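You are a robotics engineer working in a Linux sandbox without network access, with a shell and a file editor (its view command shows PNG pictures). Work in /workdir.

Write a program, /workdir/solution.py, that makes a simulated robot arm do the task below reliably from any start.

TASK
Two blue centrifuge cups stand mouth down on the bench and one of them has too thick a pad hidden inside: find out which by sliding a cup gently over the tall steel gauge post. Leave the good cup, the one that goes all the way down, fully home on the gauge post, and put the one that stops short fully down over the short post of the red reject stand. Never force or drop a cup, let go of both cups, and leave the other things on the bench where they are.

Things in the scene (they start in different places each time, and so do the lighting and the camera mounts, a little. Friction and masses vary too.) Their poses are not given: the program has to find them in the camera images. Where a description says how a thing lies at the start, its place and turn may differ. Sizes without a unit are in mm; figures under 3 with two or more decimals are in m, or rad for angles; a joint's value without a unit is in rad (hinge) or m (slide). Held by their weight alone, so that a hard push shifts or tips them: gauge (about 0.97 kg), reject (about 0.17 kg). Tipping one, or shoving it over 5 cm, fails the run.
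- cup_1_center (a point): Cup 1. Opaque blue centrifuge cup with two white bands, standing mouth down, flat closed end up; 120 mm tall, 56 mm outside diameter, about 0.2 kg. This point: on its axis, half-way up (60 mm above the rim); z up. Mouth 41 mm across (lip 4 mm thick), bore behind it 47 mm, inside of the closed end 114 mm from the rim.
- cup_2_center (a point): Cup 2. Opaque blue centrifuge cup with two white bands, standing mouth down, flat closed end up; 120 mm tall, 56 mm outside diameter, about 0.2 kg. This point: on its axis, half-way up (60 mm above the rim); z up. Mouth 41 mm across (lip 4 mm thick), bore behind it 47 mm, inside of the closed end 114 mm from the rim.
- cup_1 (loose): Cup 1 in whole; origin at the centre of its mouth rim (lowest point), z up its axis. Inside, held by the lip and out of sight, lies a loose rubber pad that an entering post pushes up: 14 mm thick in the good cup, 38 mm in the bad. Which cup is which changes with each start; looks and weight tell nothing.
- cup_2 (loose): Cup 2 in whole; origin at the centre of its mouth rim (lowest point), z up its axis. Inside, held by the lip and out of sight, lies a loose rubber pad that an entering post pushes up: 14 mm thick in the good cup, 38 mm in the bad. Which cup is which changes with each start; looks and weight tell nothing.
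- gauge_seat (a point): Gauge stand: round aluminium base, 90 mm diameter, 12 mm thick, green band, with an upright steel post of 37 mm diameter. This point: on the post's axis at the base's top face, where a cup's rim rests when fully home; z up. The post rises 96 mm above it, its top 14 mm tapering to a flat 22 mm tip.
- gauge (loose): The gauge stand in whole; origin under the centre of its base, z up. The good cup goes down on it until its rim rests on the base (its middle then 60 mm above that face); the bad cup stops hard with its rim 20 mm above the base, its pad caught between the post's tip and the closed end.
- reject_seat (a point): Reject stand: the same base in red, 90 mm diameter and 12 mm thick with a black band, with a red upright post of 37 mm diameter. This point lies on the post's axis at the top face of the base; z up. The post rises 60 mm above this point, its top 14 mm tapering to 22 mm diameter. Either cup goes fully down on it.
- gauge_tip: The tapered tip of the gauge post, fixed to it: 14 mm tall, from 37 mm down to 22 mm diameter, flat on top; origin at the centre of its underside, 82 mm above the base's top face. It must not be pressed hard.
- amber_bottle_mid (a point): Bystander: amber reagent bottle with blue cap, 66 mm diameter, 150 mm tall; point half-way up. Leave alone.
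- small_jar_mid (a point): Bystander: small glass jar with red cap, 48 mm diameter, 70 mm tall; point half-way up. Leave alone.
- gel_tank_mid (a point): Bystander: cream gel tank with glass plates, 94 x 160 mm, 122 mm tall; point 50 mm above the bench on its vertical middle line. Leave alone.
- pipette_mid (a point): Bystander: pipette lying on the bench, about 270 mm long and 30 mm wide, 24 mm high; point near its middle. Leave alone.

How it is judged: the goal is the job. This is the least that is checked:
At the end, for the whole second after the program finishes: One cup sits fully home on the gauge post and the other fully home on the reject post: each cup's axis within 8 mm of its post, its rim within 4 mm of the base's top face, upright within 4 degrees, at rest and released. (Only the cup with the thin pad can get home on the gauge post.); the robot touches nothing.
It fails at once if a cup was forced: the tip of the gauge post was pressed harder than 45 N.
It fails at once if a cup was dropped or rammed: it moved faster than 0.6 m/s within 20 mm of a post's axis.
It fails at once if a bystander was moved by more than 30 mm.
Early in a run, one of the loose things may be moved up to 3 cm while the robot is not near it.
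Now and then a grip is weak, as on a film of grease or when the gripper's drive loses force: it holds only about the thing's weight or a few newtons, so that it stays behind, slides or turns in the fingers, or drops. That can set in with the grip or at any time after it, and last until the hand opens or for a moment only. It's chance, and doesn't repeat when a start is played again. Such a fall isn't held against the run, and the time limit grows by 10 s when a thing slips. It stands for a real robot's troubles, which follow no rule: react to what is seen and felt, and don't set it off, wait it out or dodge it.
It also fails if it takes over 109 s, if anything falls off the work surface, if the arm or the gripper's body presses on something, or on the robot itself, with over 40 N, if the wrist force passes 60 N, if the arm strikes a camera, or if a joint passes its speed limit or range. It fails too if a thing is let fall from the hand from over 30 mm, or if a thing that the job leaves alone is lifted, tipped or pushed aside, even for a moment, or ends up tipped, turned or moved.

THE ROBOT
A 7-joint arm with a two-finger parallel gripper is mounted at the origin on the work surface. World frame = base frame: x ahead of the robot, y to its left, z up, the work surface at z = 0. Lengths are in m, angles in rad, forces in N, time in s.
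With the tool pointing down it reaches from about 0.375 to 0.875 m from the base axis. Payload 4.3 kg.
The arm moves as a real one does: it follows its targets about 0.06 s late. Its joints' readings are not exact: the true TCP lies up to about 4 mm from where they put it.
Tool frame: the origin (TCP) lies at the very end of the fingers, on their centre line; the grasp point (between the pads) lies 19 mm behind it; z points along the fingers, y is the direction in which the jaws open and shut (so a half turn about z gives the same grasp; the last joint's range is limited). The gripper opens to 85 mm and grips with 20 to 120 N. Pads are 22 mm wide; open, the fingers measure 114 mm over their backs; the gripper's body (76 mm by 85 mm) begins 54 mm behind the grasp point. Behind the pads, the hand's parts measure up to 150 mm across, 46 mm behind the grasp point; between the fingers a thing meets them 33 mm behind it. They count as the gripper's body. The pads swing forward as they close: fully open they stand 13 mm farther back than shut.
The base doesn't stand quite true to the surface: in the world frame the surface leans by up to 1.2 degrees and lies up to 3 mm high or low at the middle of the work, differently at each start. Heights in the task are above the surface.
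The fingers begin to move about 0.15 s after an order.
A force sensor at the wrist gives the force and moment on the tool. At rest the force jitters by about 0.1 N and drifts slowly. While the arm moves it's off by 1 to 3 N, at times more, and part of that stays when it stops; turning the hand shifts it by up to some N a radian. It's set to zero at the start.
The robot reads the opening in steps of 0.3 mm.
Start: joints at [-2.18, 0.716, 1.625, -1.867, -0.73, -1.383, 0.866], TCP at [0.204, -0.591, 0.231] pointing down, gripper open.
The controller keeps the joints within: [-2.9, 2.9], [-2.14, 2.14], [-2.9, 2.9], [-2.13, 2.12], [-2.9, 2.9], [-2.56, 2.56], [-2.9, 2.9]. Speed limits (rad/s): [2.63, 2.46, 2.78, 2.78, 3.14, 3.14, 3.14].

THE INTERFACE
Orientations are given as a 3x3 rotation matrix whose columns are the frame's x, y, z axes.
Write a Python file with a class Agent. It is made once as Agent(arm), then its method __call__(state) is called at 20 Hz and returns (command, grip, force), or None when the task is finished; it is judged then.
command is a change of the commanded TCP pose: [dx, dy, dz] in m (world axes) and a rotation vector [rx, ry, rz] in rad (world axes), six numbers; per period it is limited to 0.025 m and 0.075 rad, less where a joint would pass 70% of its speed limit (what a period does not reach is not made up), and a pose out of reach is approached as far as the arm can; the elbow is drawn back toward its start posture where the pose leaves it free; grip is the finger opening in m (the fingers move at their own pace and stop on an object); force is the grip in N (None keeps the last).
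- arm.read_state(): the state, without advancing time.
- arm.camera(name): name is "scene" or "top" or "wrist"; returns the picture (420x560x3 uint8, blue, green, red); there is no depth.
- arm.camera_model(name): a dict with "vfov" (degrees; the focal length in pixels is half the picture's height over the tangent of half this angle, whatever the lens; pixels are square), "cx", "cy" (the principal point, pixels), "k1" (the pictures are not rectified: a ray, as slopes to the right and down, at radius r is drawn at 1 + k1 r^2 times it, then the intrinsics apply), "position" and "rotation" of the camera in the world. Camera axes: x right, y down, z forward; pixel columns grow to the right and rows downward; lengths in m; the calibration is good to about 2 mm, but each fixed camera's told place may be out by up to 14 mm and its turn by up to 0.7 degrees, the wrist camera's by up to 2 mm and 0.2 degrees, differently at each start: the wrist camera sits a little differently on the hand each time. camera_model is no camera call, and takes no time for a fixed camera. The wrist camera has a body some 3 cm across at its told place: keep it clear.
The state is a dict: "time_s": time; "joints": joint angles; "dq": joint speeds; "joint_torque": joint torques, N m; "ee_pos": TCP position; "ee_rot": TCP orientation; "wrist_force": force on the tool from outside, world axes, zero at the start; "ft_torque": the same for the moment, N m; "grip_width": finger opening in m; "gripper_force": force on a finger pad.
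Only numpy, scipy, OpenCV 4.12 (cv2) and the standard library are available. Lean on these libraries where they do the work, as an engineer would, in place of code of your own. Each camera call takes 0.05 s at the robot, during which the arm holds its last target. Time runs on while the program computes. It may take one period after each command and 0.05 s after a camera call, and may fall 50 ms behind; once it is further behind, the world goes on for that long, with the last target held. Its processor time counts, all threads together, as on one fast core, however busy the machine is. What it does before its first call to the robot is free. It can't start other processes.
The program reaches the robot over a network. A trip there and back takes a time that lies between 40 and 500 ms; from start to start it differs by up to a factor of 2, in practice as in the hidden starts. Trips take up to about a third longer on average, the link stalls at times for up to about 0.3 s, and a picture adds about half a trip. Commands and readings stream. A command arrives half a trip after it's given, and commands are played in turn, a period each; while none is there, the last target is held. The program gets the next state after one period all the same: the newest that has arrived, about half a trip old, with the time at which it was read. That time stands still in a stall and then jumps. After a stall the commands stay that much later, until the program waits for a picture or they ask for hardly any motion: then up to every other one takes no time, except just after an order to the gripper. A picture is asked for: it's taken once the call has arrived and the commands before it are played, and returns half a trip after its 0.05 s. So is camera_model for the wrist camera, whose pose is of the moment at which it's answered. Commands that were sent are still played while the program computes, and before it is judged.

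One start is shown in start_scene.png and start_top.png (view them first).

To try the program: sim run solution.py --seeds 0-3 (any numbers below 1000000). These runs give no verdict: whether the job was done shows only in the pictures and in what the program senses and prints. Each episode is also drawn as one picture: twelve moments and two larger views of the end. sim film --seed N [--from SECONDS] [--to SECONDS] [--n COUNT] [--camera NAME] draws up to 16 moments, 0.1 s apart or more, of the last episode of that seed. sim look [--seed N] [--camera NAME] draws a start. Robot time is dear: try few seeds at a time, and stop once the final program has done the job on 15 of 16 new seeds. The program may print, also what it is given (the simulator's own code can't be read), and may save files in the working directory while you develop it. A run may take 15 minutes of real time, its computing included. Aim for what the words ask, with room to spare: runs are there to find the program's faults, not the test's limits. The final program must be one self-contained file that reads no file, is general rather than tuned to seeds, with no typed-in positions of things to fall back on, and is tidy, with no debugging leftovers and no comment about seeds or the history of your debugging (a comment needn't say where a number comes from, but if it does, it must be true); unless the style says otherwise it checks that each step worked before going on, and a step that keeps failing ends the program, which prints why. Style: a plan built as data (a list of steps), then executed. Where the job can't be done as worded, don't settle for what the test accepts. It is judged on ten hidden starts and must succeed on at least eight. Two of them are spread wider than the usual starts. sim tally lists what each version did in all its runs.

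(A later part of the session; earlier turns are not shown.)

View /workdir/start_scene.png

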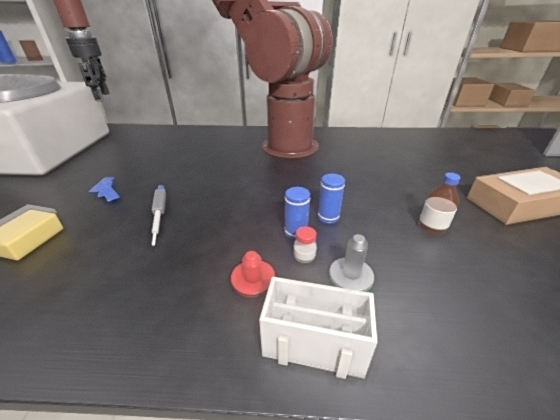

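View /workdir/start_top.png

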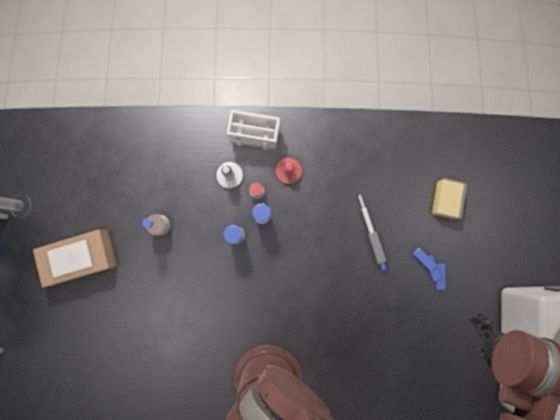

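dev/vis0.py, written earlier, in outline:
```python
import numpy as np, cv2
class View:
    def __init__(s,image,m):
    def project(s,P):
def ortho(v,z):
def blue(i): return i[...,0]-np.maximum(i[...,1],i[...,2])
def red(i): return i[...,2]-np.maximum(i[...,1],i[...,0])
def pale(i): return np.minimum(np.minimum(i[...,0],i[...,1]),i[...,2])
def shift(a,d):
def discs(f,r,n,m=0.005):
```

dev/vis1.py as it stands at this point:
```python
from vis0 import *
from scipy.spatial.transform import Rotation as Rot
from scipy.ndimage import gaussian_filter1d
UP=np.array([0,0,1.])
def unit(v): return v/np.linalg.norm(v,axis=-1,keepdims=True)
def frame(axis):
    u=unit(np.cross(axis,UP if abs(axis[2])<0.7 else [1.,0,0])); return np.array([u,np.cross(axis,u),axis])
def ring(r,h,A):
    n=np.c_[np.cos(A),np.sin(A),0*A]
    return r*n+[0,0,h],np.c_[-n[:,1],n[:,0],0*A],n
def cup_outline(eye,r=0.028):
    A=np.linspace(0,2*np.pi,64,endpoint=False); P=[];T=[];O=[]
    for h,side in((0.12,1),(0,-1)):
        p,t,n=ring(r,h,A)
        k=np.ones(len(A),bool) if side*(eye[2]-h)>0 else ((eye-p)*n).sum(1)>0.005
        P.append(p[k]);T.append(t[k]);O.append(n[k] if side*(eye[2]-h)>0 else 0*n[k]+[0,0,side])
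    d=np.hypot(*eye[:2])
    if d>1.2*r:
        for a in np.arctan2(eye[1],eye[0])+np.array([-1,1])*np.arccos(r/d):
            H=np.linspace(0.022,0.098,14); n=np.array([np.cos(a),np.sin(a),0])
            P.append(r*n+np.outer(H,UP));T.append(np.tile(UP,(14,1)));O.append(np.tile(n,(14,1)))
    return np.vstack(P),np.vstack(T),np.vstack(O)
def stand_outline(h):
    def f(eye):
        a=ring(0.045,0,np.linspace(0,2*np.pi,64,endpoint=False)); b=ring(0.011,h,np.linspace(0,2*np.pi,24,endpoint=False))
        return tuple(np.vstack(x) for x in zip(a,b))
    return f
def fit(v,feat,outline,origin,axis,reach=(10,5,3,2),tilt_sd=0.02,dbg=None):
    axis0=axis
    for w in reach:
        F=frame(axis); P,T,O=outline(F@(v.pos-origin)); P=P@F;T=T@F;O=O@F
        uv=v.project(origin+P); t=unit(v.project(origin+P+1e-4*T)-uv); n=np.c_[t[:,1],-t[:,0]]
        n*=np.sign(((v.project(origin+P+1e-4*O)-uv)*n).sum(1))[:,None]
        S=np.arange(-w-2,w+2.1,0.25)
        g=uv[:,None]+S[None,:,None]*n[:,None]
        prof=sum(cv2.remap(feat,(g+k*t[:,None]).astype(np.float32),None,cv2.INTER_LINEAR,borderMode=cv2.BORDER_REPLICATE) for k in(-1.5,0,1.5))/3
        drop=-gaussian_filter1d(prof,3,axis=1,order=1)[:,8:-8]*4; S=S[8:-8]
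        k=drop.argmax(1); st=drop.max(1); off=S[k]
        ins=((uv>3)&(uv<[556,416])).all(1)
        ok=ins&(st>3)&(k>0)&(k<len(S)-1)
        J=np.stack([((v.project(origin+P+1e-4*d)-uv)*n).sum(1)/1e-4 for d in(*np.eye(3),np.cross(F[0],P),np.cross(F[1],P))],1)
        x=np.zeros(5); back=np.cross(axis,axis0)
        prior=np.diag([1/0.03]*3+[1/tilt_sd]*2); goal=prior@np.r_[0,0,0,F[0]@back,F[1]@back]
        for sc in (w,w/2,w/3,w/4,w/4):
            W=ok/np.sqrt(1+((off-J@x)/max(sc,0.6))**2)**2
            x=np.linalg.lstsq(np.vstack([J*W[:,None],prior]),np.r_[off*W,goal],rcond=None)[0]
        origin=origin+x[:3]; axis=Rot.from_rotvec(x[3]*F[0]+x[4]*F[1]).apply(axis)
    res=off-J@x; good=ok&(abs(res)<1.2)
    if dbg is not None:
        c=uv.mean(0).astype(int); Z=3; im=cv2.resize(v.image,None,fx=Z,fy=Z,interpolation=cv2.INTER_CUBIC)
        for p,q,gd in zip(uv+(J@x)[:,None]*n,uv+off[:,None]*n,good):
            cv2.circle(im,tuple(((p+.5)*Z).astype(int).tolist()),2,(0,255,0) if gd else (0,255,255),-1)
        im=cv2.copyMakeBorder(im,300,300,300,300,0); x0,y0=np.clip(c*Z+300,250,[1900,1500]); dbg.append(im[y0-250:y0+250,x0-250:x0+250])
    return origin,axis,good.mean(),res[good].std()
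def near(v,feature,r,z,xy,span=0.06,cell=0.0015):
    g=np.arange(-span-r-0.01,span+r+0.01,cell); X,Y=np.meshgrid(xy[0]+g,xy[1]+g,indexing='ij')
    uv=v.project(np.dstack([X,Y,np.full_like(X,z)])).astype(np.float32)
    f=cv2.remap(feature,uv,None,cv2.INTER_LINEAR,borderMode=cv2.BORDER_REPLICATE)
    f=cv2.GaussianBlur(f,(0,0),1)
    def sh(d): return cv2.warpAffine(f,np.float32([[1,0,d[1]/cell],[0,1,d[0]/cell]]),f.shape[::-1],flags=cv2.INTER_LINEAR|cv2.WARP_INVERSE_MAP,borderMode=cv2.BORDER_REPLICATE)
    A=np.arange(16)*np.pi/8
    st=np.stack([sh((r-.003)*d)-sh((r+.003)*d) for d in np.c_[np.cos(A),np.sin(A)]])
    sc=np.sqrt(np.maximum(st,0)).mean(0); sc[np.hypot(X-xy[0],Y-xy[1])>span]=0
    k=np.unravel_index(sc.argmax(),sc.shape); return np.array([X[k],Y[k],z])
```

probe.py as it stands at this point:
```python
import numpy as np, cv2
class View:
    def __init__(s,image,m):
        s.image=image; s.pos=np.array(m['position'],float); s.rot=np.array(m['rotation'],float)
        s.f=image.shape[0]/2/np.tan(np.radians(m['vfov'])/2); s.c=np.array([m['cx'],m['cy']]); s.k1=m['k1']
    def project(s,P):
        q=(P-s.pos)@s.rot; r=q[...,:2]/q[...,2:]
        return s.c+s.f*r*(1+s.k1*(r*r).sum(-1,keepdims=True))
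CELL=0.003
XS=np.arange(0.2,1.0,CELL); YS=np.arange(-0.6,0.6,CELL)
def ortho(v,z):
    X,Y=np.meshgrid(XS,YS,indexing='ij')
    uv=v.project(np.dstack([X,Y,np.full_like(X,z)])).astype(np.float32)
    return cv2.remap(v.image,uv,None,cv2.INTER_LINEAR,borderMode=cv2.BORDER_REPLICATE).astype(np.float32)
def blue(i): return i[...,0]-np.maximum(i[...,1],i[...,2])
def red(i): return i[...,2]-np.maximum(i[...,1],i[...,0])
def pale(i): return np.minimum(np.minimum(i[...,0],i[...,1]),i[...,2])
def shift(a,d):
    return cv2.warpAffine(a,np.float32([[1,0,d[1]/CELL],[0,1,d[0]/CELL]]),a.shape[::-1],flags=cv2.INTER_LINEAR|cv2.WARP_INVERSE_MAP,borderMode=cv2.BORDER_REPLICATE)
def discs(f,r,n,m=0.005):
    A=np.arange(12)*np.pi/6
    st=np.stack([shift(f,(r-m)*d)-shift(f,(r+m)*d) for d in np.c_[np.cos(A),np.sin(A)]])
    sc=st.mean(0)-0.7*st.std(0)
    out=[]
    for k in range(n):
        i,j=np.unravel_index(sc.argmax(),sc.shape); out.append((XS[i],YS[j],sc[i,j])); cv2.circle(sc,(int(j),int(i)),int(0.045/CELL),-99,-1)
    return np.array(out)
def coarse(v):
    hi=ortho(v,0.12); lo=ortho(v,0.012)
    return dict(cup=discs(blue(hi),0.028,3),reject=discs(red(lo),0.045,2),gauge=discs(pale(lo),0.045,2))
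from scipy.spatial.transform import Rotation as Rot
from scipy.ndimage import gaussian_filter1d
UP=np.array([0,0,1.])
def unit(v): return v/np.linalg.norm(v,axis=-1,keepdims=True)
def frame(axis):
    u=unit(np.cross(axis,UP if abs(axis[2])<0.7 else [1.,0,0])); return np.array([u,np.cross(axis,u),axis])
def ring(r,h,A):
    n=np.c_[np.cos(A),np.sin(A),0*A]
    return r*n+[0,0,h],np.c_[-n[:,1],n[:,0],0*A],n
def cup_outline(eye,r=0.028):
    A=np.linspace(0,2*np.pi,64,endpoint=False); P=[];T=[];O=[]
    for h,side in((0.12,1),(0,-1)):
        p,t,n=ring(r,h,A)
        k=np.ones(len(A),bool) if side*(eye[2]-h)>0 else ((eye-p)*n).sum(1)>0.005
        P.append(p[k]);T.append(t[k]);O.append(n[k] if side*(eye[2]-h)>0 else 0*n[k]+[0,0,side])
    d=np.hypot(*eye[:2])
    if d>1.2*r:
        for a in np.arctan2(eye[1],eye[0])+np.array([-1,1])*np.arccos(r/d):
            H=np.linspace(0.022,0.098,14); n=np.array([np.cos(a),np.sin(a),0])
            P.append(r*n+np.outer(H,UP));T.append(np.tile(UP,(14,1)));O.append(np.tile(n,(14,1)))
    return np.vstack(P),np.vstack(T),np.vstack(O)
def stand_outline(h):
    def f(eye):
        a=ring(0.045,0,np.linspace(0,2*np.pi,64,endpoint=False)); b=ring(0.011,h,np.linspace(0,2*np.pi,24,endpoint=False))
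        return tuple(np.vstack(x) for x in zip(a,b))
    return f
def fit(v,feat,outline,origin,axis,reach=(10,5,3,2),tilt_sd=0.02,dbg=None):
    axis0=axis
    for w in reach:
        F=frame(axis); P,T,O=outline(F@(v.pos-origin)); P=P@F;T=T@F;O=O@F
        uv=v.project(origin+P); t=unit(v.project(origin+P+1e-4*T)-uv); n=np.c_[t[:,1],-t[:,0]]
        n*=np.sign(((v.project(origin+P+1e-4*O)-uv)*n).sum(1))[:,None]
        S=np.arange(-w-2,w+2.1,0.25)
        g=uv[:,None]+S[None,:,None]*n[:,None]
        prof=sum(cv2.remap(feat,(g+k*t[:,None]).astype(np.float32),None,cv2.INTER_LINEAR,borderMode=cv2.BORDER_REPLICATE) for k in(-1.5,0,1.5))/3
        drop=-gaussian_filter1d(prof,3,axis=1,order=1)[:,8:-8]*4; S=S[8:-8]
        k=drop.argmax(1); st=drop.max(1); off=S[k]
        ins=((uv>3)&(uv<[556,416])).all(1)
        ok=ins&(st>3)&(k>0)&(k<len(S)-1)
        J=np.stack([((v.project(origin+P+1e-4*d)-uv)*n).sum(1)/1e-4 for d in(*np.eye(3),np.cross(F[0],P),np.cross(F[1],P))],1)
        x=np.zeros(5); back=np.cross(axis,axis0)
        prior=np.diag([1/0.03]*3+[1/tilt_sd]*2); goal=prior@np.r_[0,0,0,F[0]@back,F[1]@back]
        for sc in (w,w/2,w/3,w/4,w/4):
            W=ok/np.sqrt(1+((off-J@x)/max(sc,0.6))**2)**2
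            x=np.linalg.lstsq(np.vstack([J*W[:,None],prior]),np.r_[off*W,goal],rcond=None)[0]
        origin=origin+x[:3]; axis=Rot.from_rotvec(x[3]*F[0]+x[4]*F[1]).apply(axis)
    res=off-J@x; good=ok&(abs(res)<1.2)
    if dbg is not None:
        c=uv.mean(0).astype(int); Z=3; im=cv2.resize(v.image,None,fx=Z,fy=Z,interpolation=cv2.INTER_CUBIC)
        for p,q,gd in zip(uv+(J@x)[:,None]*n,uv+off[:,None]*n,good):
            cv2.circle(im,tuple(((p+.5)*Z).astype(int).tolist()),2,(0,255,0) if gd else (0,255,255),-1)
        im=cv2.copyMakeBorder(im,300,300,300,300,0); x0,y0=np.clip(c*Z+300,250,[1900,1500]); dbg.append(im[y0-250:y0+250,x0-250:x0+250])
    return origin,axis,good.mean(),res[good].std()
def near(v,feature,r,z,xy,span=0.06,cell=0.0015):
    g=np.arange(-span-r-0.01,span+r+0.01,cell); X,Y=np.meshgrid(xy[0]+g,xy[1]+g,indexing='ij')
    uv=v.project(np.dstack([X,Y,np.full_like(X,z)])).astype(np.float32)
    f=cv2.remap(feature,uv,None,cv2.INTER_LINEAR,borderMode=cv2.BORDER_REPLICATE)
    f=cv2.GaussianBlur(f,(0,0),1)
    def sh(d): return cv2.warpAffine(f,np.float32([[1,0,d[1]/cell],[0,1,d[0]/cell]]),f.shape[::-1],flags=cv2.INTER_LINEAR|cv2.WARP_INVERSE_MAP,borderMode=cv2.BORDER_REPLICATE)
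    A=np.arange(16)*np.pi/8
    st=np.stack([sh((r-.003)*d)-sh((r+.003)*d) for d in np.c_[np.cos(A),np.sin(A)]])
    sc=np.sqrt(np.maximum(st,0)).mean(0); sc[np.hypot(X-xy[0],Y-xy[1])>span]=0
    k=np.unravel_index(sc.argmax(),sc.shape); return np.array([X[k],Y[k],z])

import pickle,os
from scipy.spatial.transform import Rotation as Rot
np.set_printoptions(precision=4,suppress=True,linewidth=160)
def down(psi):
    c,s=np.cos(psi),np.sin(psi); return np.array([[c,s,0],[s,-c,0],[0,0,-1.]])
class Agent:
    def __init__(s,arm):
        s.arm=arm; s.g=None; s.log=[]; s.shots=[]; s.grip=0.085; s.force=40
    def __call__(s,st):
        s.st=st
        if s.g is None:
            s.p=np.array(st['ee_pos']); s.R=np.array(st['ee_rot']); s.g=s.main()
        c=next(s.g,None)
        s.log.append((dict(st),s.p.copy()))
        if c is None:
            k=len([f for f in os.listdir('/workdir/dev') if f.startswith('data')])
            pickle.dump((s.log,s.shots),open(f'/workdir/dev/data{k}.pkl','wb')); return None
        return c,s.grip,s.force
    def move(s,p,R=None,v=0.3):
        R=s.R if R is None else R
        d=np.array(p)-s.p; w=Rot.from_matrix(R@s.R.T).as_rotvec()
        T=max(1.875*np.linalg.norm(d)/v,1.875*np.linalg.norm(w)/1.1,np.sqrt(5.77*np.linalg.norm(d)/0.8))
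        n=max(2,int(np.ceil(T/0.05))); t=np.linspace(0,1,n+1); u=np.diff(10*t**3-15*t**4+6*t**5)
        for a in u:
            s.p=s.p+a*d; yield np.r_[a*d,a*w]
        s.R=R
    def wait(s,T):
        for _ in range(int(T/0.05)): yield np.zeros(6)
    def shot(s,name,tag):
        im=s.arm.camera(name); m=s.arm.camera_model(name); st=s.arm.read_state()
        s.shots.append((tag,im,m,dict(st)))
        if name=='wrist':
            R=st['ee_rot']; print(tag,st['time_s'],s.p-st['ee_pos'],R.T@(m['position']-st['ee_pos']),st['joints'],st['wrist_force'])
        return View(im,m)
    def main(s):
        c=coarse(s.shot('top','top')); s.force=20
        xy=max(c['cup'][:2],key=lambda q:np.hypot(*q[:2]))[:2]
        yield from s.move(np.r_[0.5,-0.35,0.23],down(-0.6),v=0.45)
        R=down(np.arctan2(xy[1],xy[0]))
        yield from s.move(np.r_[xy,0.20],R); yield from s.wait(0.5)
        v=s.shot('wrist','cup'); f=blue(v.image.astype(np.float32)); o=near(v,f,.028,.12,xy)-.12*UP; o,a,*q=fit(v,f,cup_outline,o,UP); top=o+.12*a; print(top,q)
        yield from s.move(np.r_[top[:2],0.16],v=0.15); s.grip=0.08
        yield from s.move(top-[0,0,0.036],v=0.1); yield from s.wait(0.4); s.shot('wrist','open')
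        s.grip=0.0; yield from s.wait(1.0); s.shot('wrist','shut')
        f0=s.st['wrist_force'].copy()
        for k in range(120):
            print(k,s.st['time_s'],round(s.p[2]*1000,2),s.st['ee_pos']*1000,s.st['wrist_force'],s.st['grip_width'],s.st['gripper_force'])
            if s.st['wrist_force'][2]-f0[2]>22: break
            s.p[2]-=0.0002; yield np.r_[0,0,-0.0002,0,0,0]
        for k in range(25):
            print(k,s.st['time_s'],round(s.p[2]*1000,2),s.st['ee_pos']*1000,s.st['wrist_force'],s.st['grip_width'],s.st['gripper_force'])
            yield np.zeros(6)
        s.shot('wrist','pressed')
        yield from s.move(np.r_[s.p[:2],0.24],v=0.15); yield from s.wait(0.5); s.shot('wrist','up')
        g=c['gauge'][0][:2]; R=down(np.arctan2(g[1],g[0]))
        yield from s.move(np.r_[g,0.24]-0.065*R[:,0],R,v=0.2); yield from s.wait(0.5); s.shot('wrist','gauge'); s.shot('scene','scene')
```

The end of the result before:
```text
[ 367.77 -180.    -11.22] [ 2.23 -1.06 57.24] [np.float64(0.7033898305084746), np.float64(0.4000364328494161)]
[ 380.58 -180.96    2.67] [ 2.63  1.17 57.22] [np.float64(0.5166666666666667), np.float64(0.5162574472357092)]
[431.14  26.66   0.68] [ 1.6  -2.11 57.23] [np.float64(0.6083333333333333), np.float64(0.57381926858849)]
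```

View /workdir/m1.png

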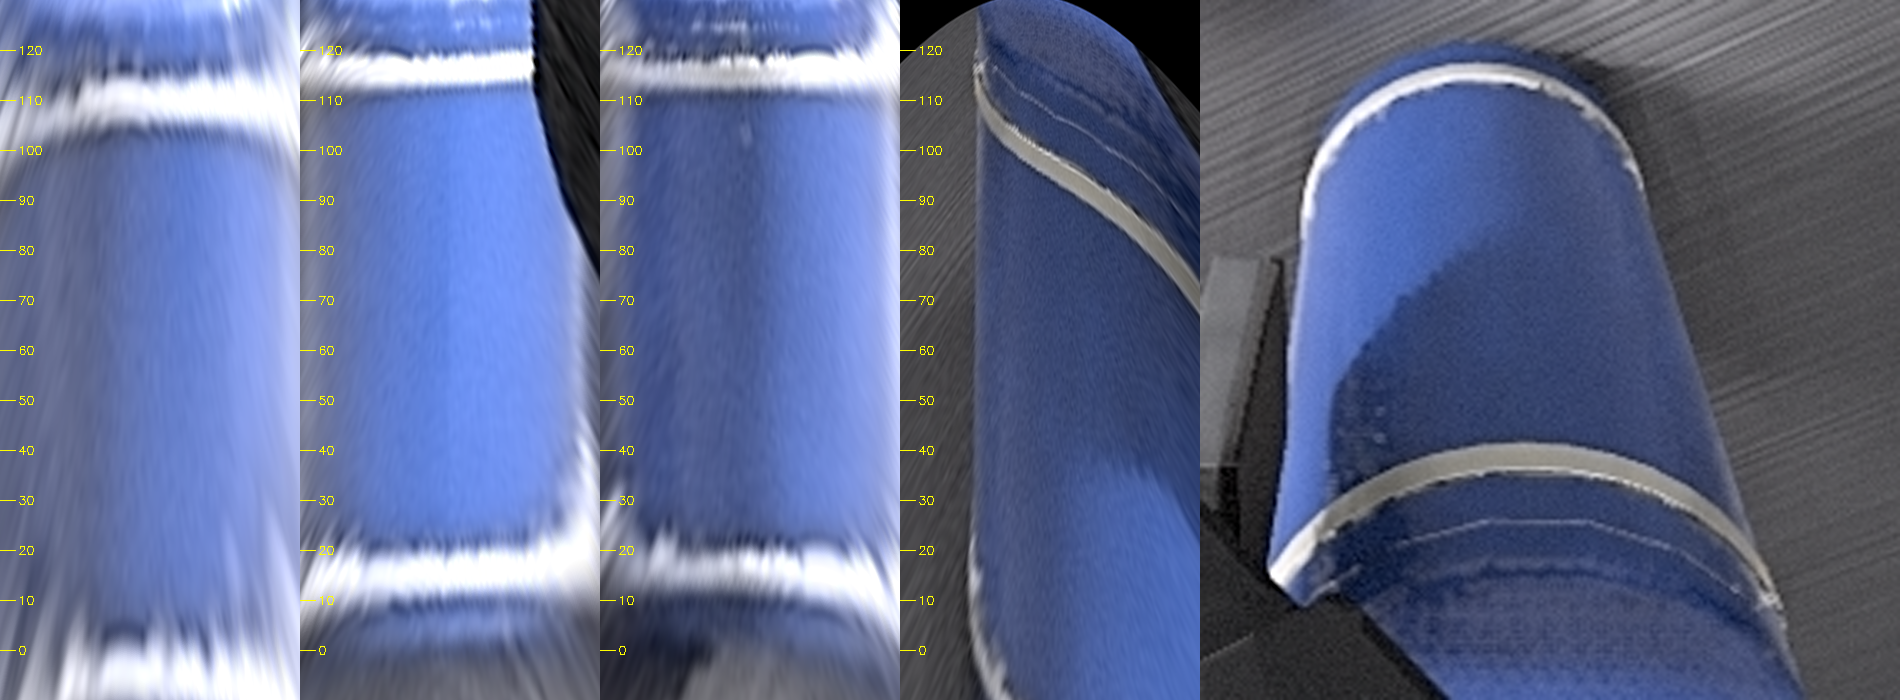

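```bash
cd /workdir; cat > dev/motion.py <<'E'
PERIOD = 0.05
JOINT_SPEED_LIMITS = np.array([2.63, 2.46, 2.78, 2.78, 3.14, 3.14, 3.14])
TURN_RATE = 1.1
ELBOW_RANGE, ELBOW_SPEED = 0.61, 0.07

def tool_rotation(pose):
    c, s = np.cos(pose[3]), np.sin(pose[3])
    down = np.array([[c, s, 0], [s, -c, 0], [0, 0, -1.0]])
    return Rotation.from_rotvec([pose[4], pose[5], 0]).as_matrix() @ down

def swing(start, end):
    normal = np.cross(start, end)
    sine = np.linalg.norm(normal)
    return Rotation.from_rotvec(normal / max(sine, 1e-12) * np.arctan2(sine, start @ end))

def tool_pose(position, rotation, near_yaw):
    tilt = swing(UP, -rotation[:, 2])
    x = tilt.inv().apply(rotation[:, 0])
    yaw = near_yaw + (np.arctan2(x[1], x[0]) - near_yaw + np.pi) % (2 * np.pi) - np.pi
    return np.r_[position, yaw, tilt.as_rotvec()[:2]]

def leg(start, end, speed):
    u = np.linspace(0, 1, 41)[:, None]
    poses = start + u * (end - start)
    if np.linalg.norm(end[:2] - start[:2]) > 0.1:
        a, b = complex(*start[:2]), complex(*end[:2])
        z = (abs(a) + u * (abs(b) - abs(a))) * np.exp(1j * (np.angle(a) + u * np.angle(b / a)))
        poses[:, :2] = np.c_[z.real, z.imag]
    step = np.diff(poses, axis=0)
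    reach = np.linalg.norm(poses[:, :3], axis=1)
    times = np.max([np.linalg.norm(step[:, :3], axis=1) / speed,
                    np.linalg.norm(step[:, 3:], axis=1) / TURN_RATE,
                    -np.diff(reach) * (reach[1:] < ELBOW_RANGE) / ELBOW_SPEED], axis=0)
    return poses[1:], times + 1e-6

def trajectory(start, legs, ramp=0.45):
    poses, times = [start[None]], [[0.0]]
    for end, speed in legs:
        p, t = leg(poses[-1][-1], np.asarray(end, float), speed)
        poses.append(p); times.append(t)
    poses, times = np.vstack(poses), np.cumsum(np.concatenate(times))
    window = np.hanning(int(ramp / PERIOD) + 2)[1:-1]
    pad = (len(window) - 1) * PERIOD
    ticks = np.arange(PERIOD - pad, times[-1] + pad + PERIOD, PERIOD)
    return np.transpose([np.convolve(np.interp(ticks, times, x), window / window.sum(), "valid") for x in poses.T])

class Robot:
    def __init__(self, arm):
        self.arm = arm; self.state = None; self.target = None; self.opening = 0.085; self.force=20
    def measured(self):
        return tool_pose(self.state["ee_pos"], self.state["ee_rot"], 0 if self.target is None else self.target[3])
    def step(self, pose):
        turn = Rotation.from_matrix(tool_rotation(pose) @ tool_rotation(self.target).T).as_rotvec()
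        command = np.r_[pose[:3] - self.target[:3], turn]
        self.target = np.array(pose)
        yield command, self.opening, self.force
    def move(self, *legs):
        for pose in trajectory(self.target, legs):
            yield from self.step(pose)
    def wait(self, T):
        for _ in range(round(T / PERIOD)): yield from self.step(self.target)
E
python3 - <<'E'
v0=open('dev/vis0.py').read(); v1=open('dev/vis1.py').read().replace('from vis0 import *\n','')
main='''
import pickle,os
np.set_printoptions(precision=4,suppress=True,linewidth=160)
class Agent:
    def __init__(s,arm):
        s.arm=arm; s.r=Robot(arm); s.g=None; s.log=[]; s.shots=[]
    def __call__(s,st):
        s.r.state=st
        if s.g is None: s.r.target=s.r.measured(); s.g=s.main()
        c=next(s.g,None); s.log.append((dict(st),s.r.target.copy()))
        if c is None:
            k=len([f for f in os.listdir('/workdir/dev') if f.startswith('data')])
            pickle.dump((s.log,s.shots),open(f'/workdir/dev/data{k}.pkl','wb'))
        return c
    def shot(s,name,tag):
        im=s.arm.camera(name); st=s.r.state=s.arm.read_state(); m=s.arm.camera_model(name)
        s.shots.append((tag,im,m,dict(st)))
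        print(tag,st['time_s'],s.r.target-s.r.measured(),st['joints'],st['wrist_force'],st['grip_width'],st['gripper_force'])
        return View(im,m)
    def main(s):
        r=s.r; c=coarse(s.shot('top','top'))
        xy=max(c['cup'][:2],key=lambda q:np.hypot(*q[:2]))[:2]; az=np.arctan2(xy[1],xy[0])
        yield from r.move((np.r_[xy,0.20,az,0,0],0.45)); yield from r.wait(0.4)
        v=s.shot('wrist','cup'); f=blue(v.image.astype(np.float32)); o=near(v,f,.028,.12,xy)-.12*UP; o,a,*q=fit(v,f,cup_outline,o,UP); top=o+.12*a; print(top,q)
        r.opening=0.08
        yield from r.move((np.r_[top[:2],0.16,az,0,0],.12),(np.r_[top-[0,0,.036],az,0,0],.1)); yield from r.wait(0.4); s.shot('wrist','open')
        r.opening=0.0; yield from r.wait(1.0); s.shot('wrist','shut')
        f0=r.state['wrist_force'].copy()
        def pr(): st=r.state; print(round(st['time_s'],2),round(r.target[2]*1000,2),(st['ee_pos']*1000).round(1),st['wrist_force'].round(1),round(st['grip_width'],4),round(st['gripper_force'],1))
        if r.state['grip_width']>0.05:
          for k in range(45):
            pr()
            if r.state['wrist_force'][2]-f0[2]>20: break
            yield from r.step(r.target-[0,0,.0002,0,0,0])
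          for k in range(20):
            pr(); yield from r.wait(.05)
        s.shot('wrist','pressed')
        yield from r.move((np.r_[top[:2],0.25,az,0,0],.15)); yield from r.wait(0.4); s.shot('wrist','up')
        g=c['gauge'][0][:2]; az=np.arctan2(g[1],g[0])
        yield from r.move((np.r_[g-0.065*np.array([np.cos(az),np.sin(az)]),0.25,az,0,0],.2)); yield from r.wait(0.4); s.shot('wrist','gauge')
        yield from r.move((np.r_[g,0.25,az,0,0],.2)); yield from r.wait(0.4); s.shot('wrist','gauge')
'''
open('probe.py','w').write(v0+v1+'Rotation=Rot\n'+open('dev/motion.py').read()+main)
E
sim run probe.py --seeds 3;  python3 -c "
import cv2,numpy as np,pickle
log,sh=pickle.load(open(f'dev/data3.pkl','rb'))
im=[s[1] for s in sh[2:]]
cv2.imwrite(f'm1.png',np.vstack([np.hstack(im[i:i+3]) for i in (0,3)]))"
```

View /workdir/m1.png

```text
seed 3: ran (16.91 s, 0.07 s of it while the program computed)
  peaks (forces smoothed over 0.04 s; joint_speed as a share of its limit): {'wrist_N': 54.11, 'joint_speed': 0.54}
  printed:
    top 0.1833 [ 0.      0.     -0.     -0.      0.0001 -0.    ] [-2.1804  0.7162  1.6243 -1.8671 -0.7299 -1.3833  0.8659] [ 0.1074 -0.2777  0.0535] 0.085536 0.0
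    cup 3.6083 [ 0.0002  0.0007 -0.0004  0.0018  0.0004  0.0008] [-0.641   0.2087  0.378  -2.1264 -0.1047 -0.8227  0.2394] [-0.4656 -0.2762 -0.6218] 0.084942 0.0
    [ 0.3885 -0.1745  0.1093] [np.float64(0.7652173913043478), np.float64(0.48526336984093377)]
    open 6.0583 [-0.0003  0.0001 -0.0006 -0.0004  0.0006  0.001 ] [-0.2663  0.5286 -0.0534 -2.1244  0.0568 -0.4888  0.0738] [ 0.0676 -0.278  -0.1667] 0.079893 0.0
    shut 7.475 [-0.0005  0.0002 -0.0007 -0.0003  0.0008  0.0014] [-0.2664  0.5284 -0.0534 -2.1241  0.0568 -0.4888  0.0739] [-2.727  -0.2093 11.0393] 0.055836000000000004 18.854297200414294
    7.47 73.34 [ 389.  -174.7   74.1] [-2.7 -0.2 11. ] 0.0558 18.9
    7.66 73.14 [ 389.  -174.7   74.1] [-2.7 -0.3 11.2] 0.0558 18.9
    7.71 72.94 [ 389.  -174.7   74.1] [-2.9 -0.2 11.4] 0.0558 18.9
    7.76 72.74 [ 389.1 -174.7   74.1] [-2.8 -0.3 11.3] 0.0558 18.9
    7.81 72.54 [ 389.1 -174.7   74.1] [-3.  -0.3 11.3] 0.0558 18.9
    7.86 72.34 [ 389.1 -174.7   74.1] [-2.8 -0.1 11.3] 0.0558 18.9
    7.91 72.14 [ 389.  -174.8   74.1] [-2.2  0.2 10.2] 0.0558 19.1
    7.96 71.94 [ 389.1 -174.9   74.1] [-2.3  1.8  9.6] 0.0558 19.4
    8.0 71.74 [ 389.2 -175.    74.1] [-2.8  1.7  9.5] 0.0558 19.3
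    8.06 71.54 [ 389.3 -175.1   74.1] [-2.6  1.3  8.9] 0.0558 19.5
    8.11 71.34 [ 389.5 -175.2   74.1] [-2.3  1.5  8. ] 0.0558 19.7
    8.15 71.14 [ 389.6 -175.2   74.1] [-2.   0.9  5.6] 0.0558 20.1
    8.21 70.94 [ 389.8 -175.4   74.1] [-2.3  0.5  4.7] 0.0558 20.3
    8.26 70.74 [ 389.9 -175.5   74.1] [-2.4  0.8  5.1] 0.0558 20.5
    8.31 70.54 [ 389.9 -175.5   74.1] [-3.9  1.4 15.6] 0.0558 21.4
    8.36 70.34 [ 389.8 -175.6   73.9] [-4.2  3.9 29.7] 0.0558 22.8
    8.41 70.14 [ 389.7 -175.7   73.8] [-2.5  8.  44.8] 0.0558 23.9
    8.41 70.14 [ 389.7 -175.7   73.8] [-2.5  8.  44.8] 0.0558 23.9
    8.46 70.14 [ 389.8 -175.7   73.7] [-5.8  7.  43.4] 0.0558 23.8
    8.51 70.14 [ 389.8 -175.6   73.7] [-6.2  6.1 43.2] 0.0558 23.7
    8.56 70.14 [ 389.8 -175.7   73.6] [-4.5  8.  46.8] 0.0558 24.2
    8.61 70.14 [ 389.9 -175.7   73.5] [-6.2  8.4 48.1] 0.0558 24.3
    8.66 70.14 [ 389.9 -175.8   73.4] [-6.9  7.5 49.4] 0.0558 24.3
    8.71 70.14 [ 389.9 -175.7   73.3] [-6.5  7.8 52.4] 0.0558 24.5
    8.76 70.14 [ 389.9 -175.7   73.3] [-6.6  7.9 52.5] 0.0558 24.5
    8.81 70.14 [ 389.9 -175.8   73.3] [-6.5  7.6 52.3] 0.0558 24.5
    8.86 70.14 [ 389.9 -175.8   73.3] [-6.4  7.7 52.5] 0.0558 24.5
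    8.91 70.14 [ 389.9 -175.7   73.3] [-6.8  7.9 52.4] 0.0558 24.5
    8.96 70.14 [ 389.9 -175.8   73.3] [-6.6  7.9 52.6] 0.0558 24.5
    9.01 70.14 [ 389.9 -175.8   73.3] [-6.7  7.9 52.4] 0.0558 24.5
    9.06 70.14 [ 389.9 -175.8   73.4] [-6.8  7.8 52.5] 0.0558 24.5
    9.11 70.14 [ 389.9 -175.8   73.3] [-6.8  8.2 52.5] 0.0558 24.5
    9.16 70.14 [ 389.9 -175.7   73.3] [-6.5  7.9 52.5] 0.0558 24.5
    9.21 70.14 [ 389.9 -175.8   73.3] [-6.7  7.7 52.7] 0.0558 24.5
    9.26 70.14 [ 389.9 -175.7   73.3] [-6.7  8.  52.7] 0.0558 24.5
    9.31 70.14 [ 389.9 -175.7   73.3] [-6.8  8.  52.5] 0.0558 24.5
    9.36 70.14 [ 389.9 -175.8   73.3] [-6.5  7.8 52.6] 0.0558 24.5
    pressed 9.6667 [-0.0014  0.0012 -0.0032  0.0007  0.002   0.0053] [-0.2655  0.5307 -0.0569 -2.1236  0.0614 -0.4831  0.0687] [-6.5988  7.91   52.6593] 0.055836000000000004 24.536493554332992
    up 12.0667 [-0.0001  0.0002 -0.0001 -0.0001  0.0002 -0.0001] [-0.2811  0.2166 -0.0315 -1.9607  0.008  -0.9645  0.1203] [-0.0389 -0.219  -3.0496] 0.055539000000000005 22.051128214225173
    gauge 13.8667 [ 0.0001 -0.     -0.0007 -0.0013  0.0003 -0.0001] [-0.3257  0.229   0.2985 -1.933  -0.0802 -0.9909  0.1929] [-0.1085  0.1229 -3.0643] 0.055539000000000005 22.056357471010415
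    gauge 15.4083 [-0.002  -0.0005  0.0001 -0.0027 -0.002   0.002 ] [-0.6022  0.3004  0.6626 -1.8643 -0.2097 -1.0453  0.3262] [-0.0698  0.1504 -3.0306] 0.055539000000000005 22.047132105217315
seed 3 drawn, picture: /workdir/pics/film_5_3.png
1 run
```

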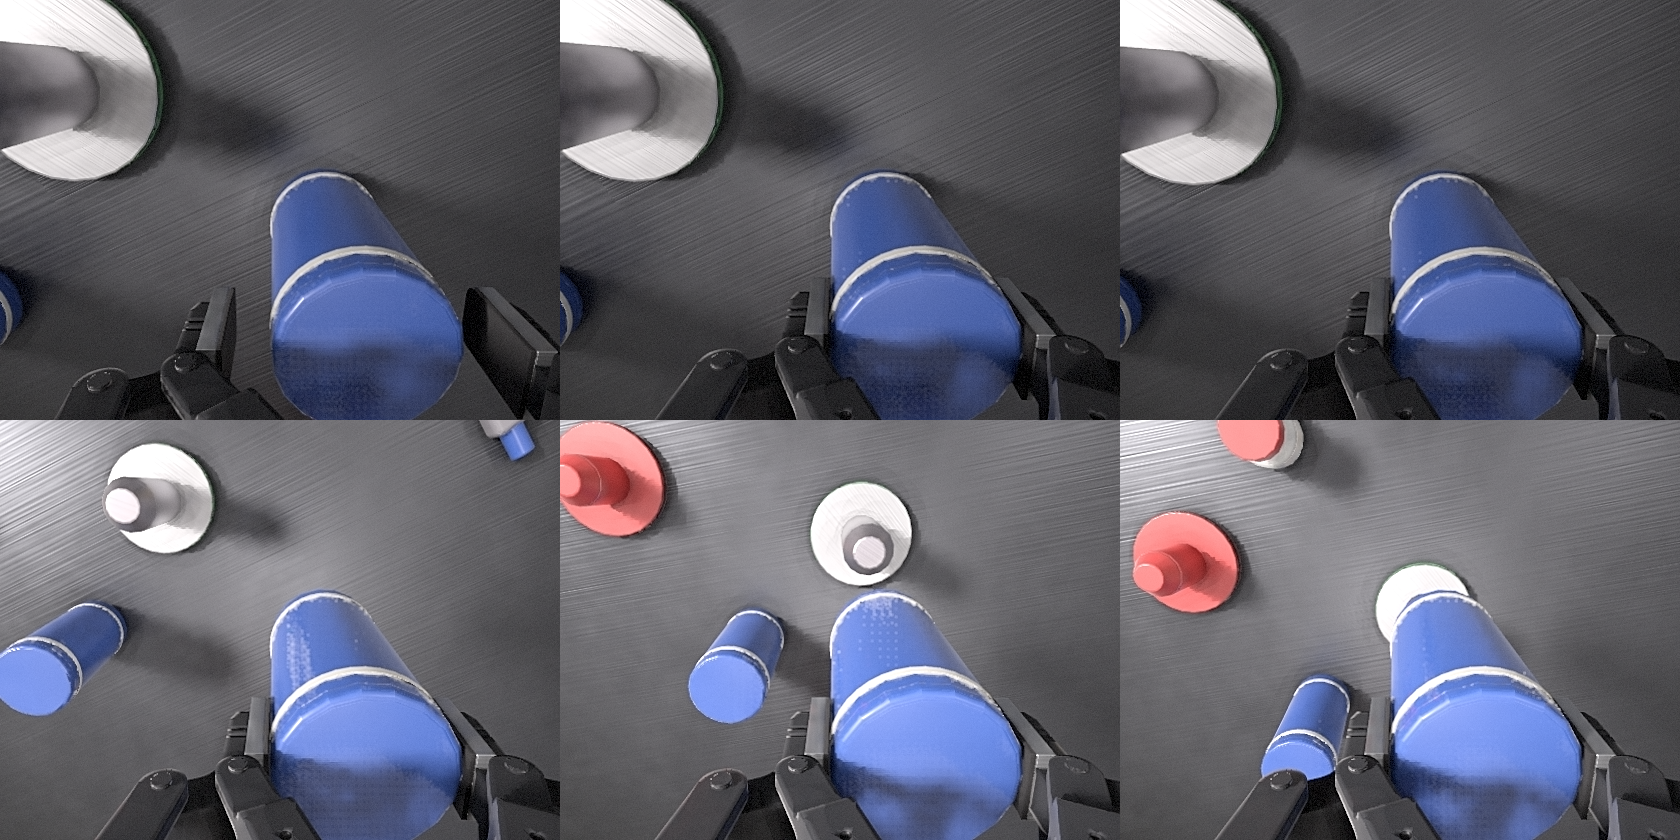

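```bash
cd /workdir/dev; cat > vision.py <<'E'
import numpy as np, cv2
from dataclasses import dataclass
from scipy.spatial.transform import Rotation
UP = np.array([0.0, 0.0, 1.0])
CUP_RADIUS, CUP_HEIGHT = 0.028, 0.120
BAND_HEIGHTS, BAND_RADIUS, BAND_HALF_WIDTH = [0.014, 0.106], 0.0283, 0.002
BASE_RADIUS, BASE_HEIGHT, TIP_RADIUS = 0.045, 0.012, 0.011
BLUE, RED, PALE, BRIGHT = range(4)

def unit(v):
    return v / np.linalg.norm(v, axis=-1, keepdims=True)

@dataclass
class Axis:
    origin: np.ndarray
    direction: np.ndarray
    def at(self, height):
        return self.origin + height * self.direction
    def frame(self):
        u = unit(np.cross(self.direction, UP if abs(self.direction[2]) < 0.7 else [1.0, 0, 0]))
        return np.array([u, np.cross(self.direction, u), self.direction])

class View:
    def __init__(self, image, model):
        self.image=image
        b, g, r = cv2.split(image.astype(np.float32))
        self.colours = cv2.merge([b - np.maximum(g, r), r - np.maximum(g, b), np.minimum(np.minimum(b, g), r), r])
        self.position, self.rotation = np.array(model["position"]), np.array(model["rotation"])
        self.focal = image.shape[0] / 2 / np.tan(np.radians(model["vfov"]) / 2)
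        self.centre, self.k1 = np.array([model["cx"], model["cy"]]), model["k1"]
        self.size = np.array(image.shape[1::-1])
    def project(self, points):
        local = (points - self.position) @ self.rotation
        slopes = local[..., :2] / np.maximum(local[..., 2:], 1e-3)
        return self.centre + self.focal * slopes * (1 + self.k1 * (slopes ** 2).sum(-1, keepdims=True))
    def sample(self, pixels):
        return cv2.remap(self.colours, pixels.astype(np.float32), None, cv2.INTER_LINEAR, borderMode=cv2.BORDER_REPLICATE)

def circle(count):
    angles = np.linspace(0, 2 * np.pi, count, endpoint=False)
    return np.c_[np.cos(angles), np.sin(angles), np.zeros(count)]

def curve(points, tangents, across, colour, stripe=False):
    count = len(points)
    return np.c_[points, np.broadcast_to(tangents, (count, 3)), np.broadcast_to(across, (count, 3)), np.full(count, colour), np.full(count, stripe)]

def cup_outline(eye):
    radial = circle(72)
    along = np.cross(UP, radial)
    facing = radial @ eye - CUP_RADIUS
    parts = []
    for height, end in ((CUP_HEIGHT, 1), (0.0, -1)):
        cap_seen = end * (eye[2] - height) > 0
        keep = facing < 0 if cap_seen else facing > 0.3 * abs(eye[2] - height)
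        parts.append(curve(CUP_RADIUS * radial[keep] + height * UP, along[keep], 1e-3 * (radial[keep] if cap_seen else end * UP), BLUE))
    for height in BAND_HEIGHTS:
        keep = facing > 0.06 * abs(eye[2] - height)
        across = BAND_HALF_WIDTH * np.sign(height - eye[2]) * UP + (BAND_RADIUS - CUP_RADIUS) * radial[keep]
        parts.append(curve(BAND_RADIUS * radial[keep] + height * UP, along[keep], across, PALE, True))
    distance = np.hypot(*eye[:2])
    if distance > 1.5 * CUP_RADIUS:
        for angle in np.arctan2(eye[1], eye[0]) + np.array([-1, 1]) * np.arccos(CUP_RADIUS / distance):
            side = np.array([np.cos(angle), np.sin(angle), 0])
            parts.append(curve(CUP_RADIUS * side + np.outer(np.linspace(0.025, 0.09, 12), UP), UP, 1e-3 * side, BLUE))
    return np.vstack(parts)

def stand_outline(height, colour):
    parts = []
    for radius, z, count in ((BASE_RADIUS, 0, 72), (TIP_RADIUS, height, 24)):
        radial = circle(count)
        parts.append(curve(radius * radial + z * UP, np.cross(UP, radial), 1e-3 * radial, colour))
    return np.vstack(parts)

def find_marks(view, pixels, normals, colours, half_widths, reach):
    fine = 4
    flank = 6
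    half = np.round(half_widths * fine).astype(int)[:, None]
    extent = reach * fine + half.max() + flank + 1
    steps = (np.arange(-extent, extent) + 0.5) / fine
    line = pixels[:, None] + steps[:, None] * normals[:, None]
    side = np.c_[-normals[:, 1], normals[:, 0]][:, None]
    profile = sum(view.sample(line + k * side) for k in (-1.5, 0, 1.5))[np.arange(len(pixels)), :, colours] / 3
    total = np.cumsum(profile, axis=1)
    centres = np.arange(-reach * fine, reach * fine + 1)
    def mean(start, end):
        at = lambda k: np.take_along_axis(total, extent - 1 + centres + k, axis=1)
        return (at(end) - at(start)) / np.maximum(end - start, 1)
    before, middle, after = mean(-half - flank, -half), mean(-half, half), mean(half, half + flank)
    contrast = np.where(half > 0, np.minimum(middle - (before + after) / 2, 2*(middle - np.maximum(before, after))), before - after)
    best = contrast.argmax(axis=1)
    inside = ((pixels > 3) & (pixels < view.size - 4)).all(axis=1)
    found = inside & (contrast.max(axis=1) > 6) & (best > 0) & (best < len(centres) - 1)
    return centres[best] / fine, found

def fit(view, outline, guess, reaches=(10, 5, 3, 2), lean=0.02, dbg=None):
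    pose = guess
    for reach in reaches:
        frame = pose.frame()
        marks = outline(frame @ (view.position - pose.origin))
        arms, tangents, across = (marks[:, k:k + 3] @ frame for k in (0, 3, 6))
        pixels = view.project(pose.origin + arms)
        flow = lambda d: (view.project(pose.origin + arms + 1e-3 * d) - pixels) * 1e3
        normals = unit(flow(tangents))[:, ::-1] * [1, -1]
        width = (flow(across) * normals).sum(axis=1)
        normals *= np.where(width < 0, -1, 1)[:, None]
        offsets, found = find_marks(view, pixels, normals, marks[:, 9].astype(int), marks[:, 10] * np.maximum(abs(width), 0.75), reach)
        motions = (*np.eye(3), np.cross(frame[0], arms), np.cross(frame[1], arms))
        jacobian = np.column_stack([(flow(d) * normals).sum(axis=1) for d in motions])
        prior = np.diag([1 / 0.03] * 3 + [1 / lean] * 2)
        pull = prior @ np.r_[0, 0, 0, frame[:2] @ np.cross(pose.direction, guess.direction)]
        change = np.zeros(5)
        for scale in np.maximum(reach / np.array([1, 2, 3, 4, 4]), 0.7):
            weights = found / (1 + ((offsets - jacobian @ change) / scale) ** 2)
            change = np.linalg.lstsq(np.vstack([jacobian * weights[:, None], prior]), np.r_[offsets * weights, pull], rcond=None)[0]
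        pose = Axis(pose.origin + change[:3], Rotation.from_rotvec(change[3:] @ frame[:2]).apply(pose.direction))
    good=found & (abs(offsets - jacobian @ change) < 1.2)
    if dbg is not None:
        c=pixels.mean(0).astype(int); Z=2; im=cv2.resize(view.image,None,fx=Z,fy=Z,interpolation=cv2.INTER_CUBIC)
        for p,gd in zip(pixels+(jacobian@change)[:,None]*normals,good):
            cv2.circle(im,tuple(((p+.5)*Z).astype(int).tolist()),2,(0,255,0) if gd else (0,0,255),-1)
        im=cv2.copyMakeBorder(im,300,300,300,300,0); x0,y0=np.clip(c*Z+300,250,[1470,1190]); dbg.append(im[y0-240:y0+270,x0-230:x0+230][:480])
    return pose, good.mean(), (offsets - jacobian @ change)[good].std()
E
cat > t3.py <<'E'
import vis1, pickle,time
import vision as V
from vision import *
np.set_printoptions(precision=2,suppress=True,linewidth=200)
D=[pickle.load(open(f'data{k}.pkl','rb'))[1] for k in range(4)]
A=[.389,-.1745];B=[.435,.025]
cases=[(0,7,[.364,-.207]),(0,8,[.364,-.207]),(1,7,[.608,-.213]),(1,8,[.608,-.213]),(1,3,[.608,-.213]),(1,4,[.608,-.213]),(1,2,[.448,.071]),(1,6,[.448,.071]),(2,1,A),(2,5,A),(2,6,A),(3,1,A),(3,2,A),(3,3,A),(2,5,B),(2,6,B),(3,5,B),(3,6,B),(3,5,None),(3,6,None),(3,7,None)]
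def run(show=False):
  dbg=[];Q=[]
  for k,i,xy in cases:
    tag,im,m,st=D[k][i]; v=View(im,m); R=st['ee_rot']
    if xy is None: g=Axis(st['ee_pos']-[0,0,.082],UP)
    elif (k,i) in((3,2),(3,3)): g=Axis(np.r_[xy,-.006],UP)
    else: g=Axis(vis1.near(vis1.View(im,m),vis1.blue(im.astype(np.float32)),.028,.115,xy,span=.02)-.12*UP,UP)
    t=time.time(); p,q,s=fit(v,cup_outline,g,dbg=dbg if show else None); Q.append((q,s))
    if show: print(k,i,p.at(.12)*1000,np.degrees(p.direction[:2]),round(q,2),round(s,2),R.T@(p.origin-st['ee_pos'])*1000 if xy is None or (k,i)==(3,3) else '',round(time.time()-t,3))
  if show: cv2.imwrite('../m1.png',np.vstack([np.hstack([dbg[j] for j in r]) for r in ((0,1,4,5),(6,7,10,11),(12,13,15,19))]))
  return np.mean(Q,0)
for lo in (.012,.014,.016,.018):
  for hi in (.102,.104,.106,.108):
    V.BAND_HEIGHTS[:]=lo,hi; print(lo,hi,run().round(3).tolist())
V.BAND_HEIGHTS[:]=.014,.106
run(True)
E
python3 t3.py
```

View /workdir/m1.png

```text
0.012 0.102 [0.77, 0.45]
0.012 0.104 [0.803, 0.418]
0.012 0.106 [0.815, 0.381]
0.012 0.108 [0.825, 0.378]
0.014 0.102 [0.788, 0.431]
0.014 0.104 [0.812, 0.381]
0.014 0.106 [0.828, 0.34]
0.014 0.108 [0.835, 0.341]
0.016 0.102 [0.786, 0.44]
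0.016 0.104 [0.815, 0.393]
0.016 0.106 [0.83, 0.355]
0.016 0.108 [0.837, 0.363]
0.018 0.102 [0.763, 0.425]
0.018 0.104 [0.802, 0.407]
0.018 0.106 [0.814, 0.372]
0.018 0.108 [0.816, 0.392]
0 7 [ 361.7  -207.    114.91] [-0.1  -0.41] 0.88 0.28  0.154
0 8 [ 364.7  -206.93  116.88] [-0.32 -0.29] 0.92 0.34  0.061
1 7 [ 607.95 -213.48  114.37] [0.8 0.4] 0.7 0.36  0.046
1 8 [ 608.02 -212.7   115.66] [0.88 0.51] 0.8 0.36  0.054
1 3 [ 604.23 -217.25  114.26] [0.89 0.12] 0.89 0.31  0.078
1 4 [ 606.68 -221.01  113.99] [ 0.66 -0.11] 0.96 0.29  0.05
1 2 [448.19  71.11 117.11] [0.96 0.34] 0.78 0.33  0.037
1 6 [445.73  66.65 114.29] [0.34 0.02] 0.89 0.25  0.049
2 1 [ 387.24 -172.16  107.91] [-1.38 -0.02] 0.95 0.31  0.05
2 5 [ 370.09 -181.75  106.56] [-1.15  0.  ] 0.91 0.33  0.045
2 6 [ 370.34 -185.03  106.16] [-1.91 -0.55] 0.82 0.22  0.067
3 1 [ 386.98 -174.29  107.45] [-1.23 -0.18] 0.91 0.31  0.045
3 2 [ 387.31 -174.21  110.42] [-1.64 -0.23] 0.72 0.35  0.046
3 3 [ 387.7  -173.96  110.45] [-1.47 -0.09] 0.63 0.39 [ 1.05 -1.63 83.59] 0.046
2 5 [423.85  33.45 108.35] [-1.03  0.32] 0.83 0.32  0.052
2 6 [425.17  30.88 109.11] [-1.54  0.23] 0.98 0.37  0.039
3 5 [427.85  33.15 110.52] [-1.31  0.2 ] 0.85 0.32  0.035
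3 6 [426.8   30.05 110.28] [-1.21  0.03] 0.92 0.4  0.042
3 5 [ 387.42 -173.94  287.16] [-1.44 -0.11] 0.68 0.45 [ 1.21 -1.72 82.87] 0.045
3 6 [464.49 -86.81 287.35] [-1.34 -0.48] 0.7 0.4 [ 1.04 -1.49 83.28] 0.049
3 7 [529.22 -99.99 286.9 ] [-1.42 -0.46] 0.69 0.46 [ 0.15  0.62 82.92] 0.051
```

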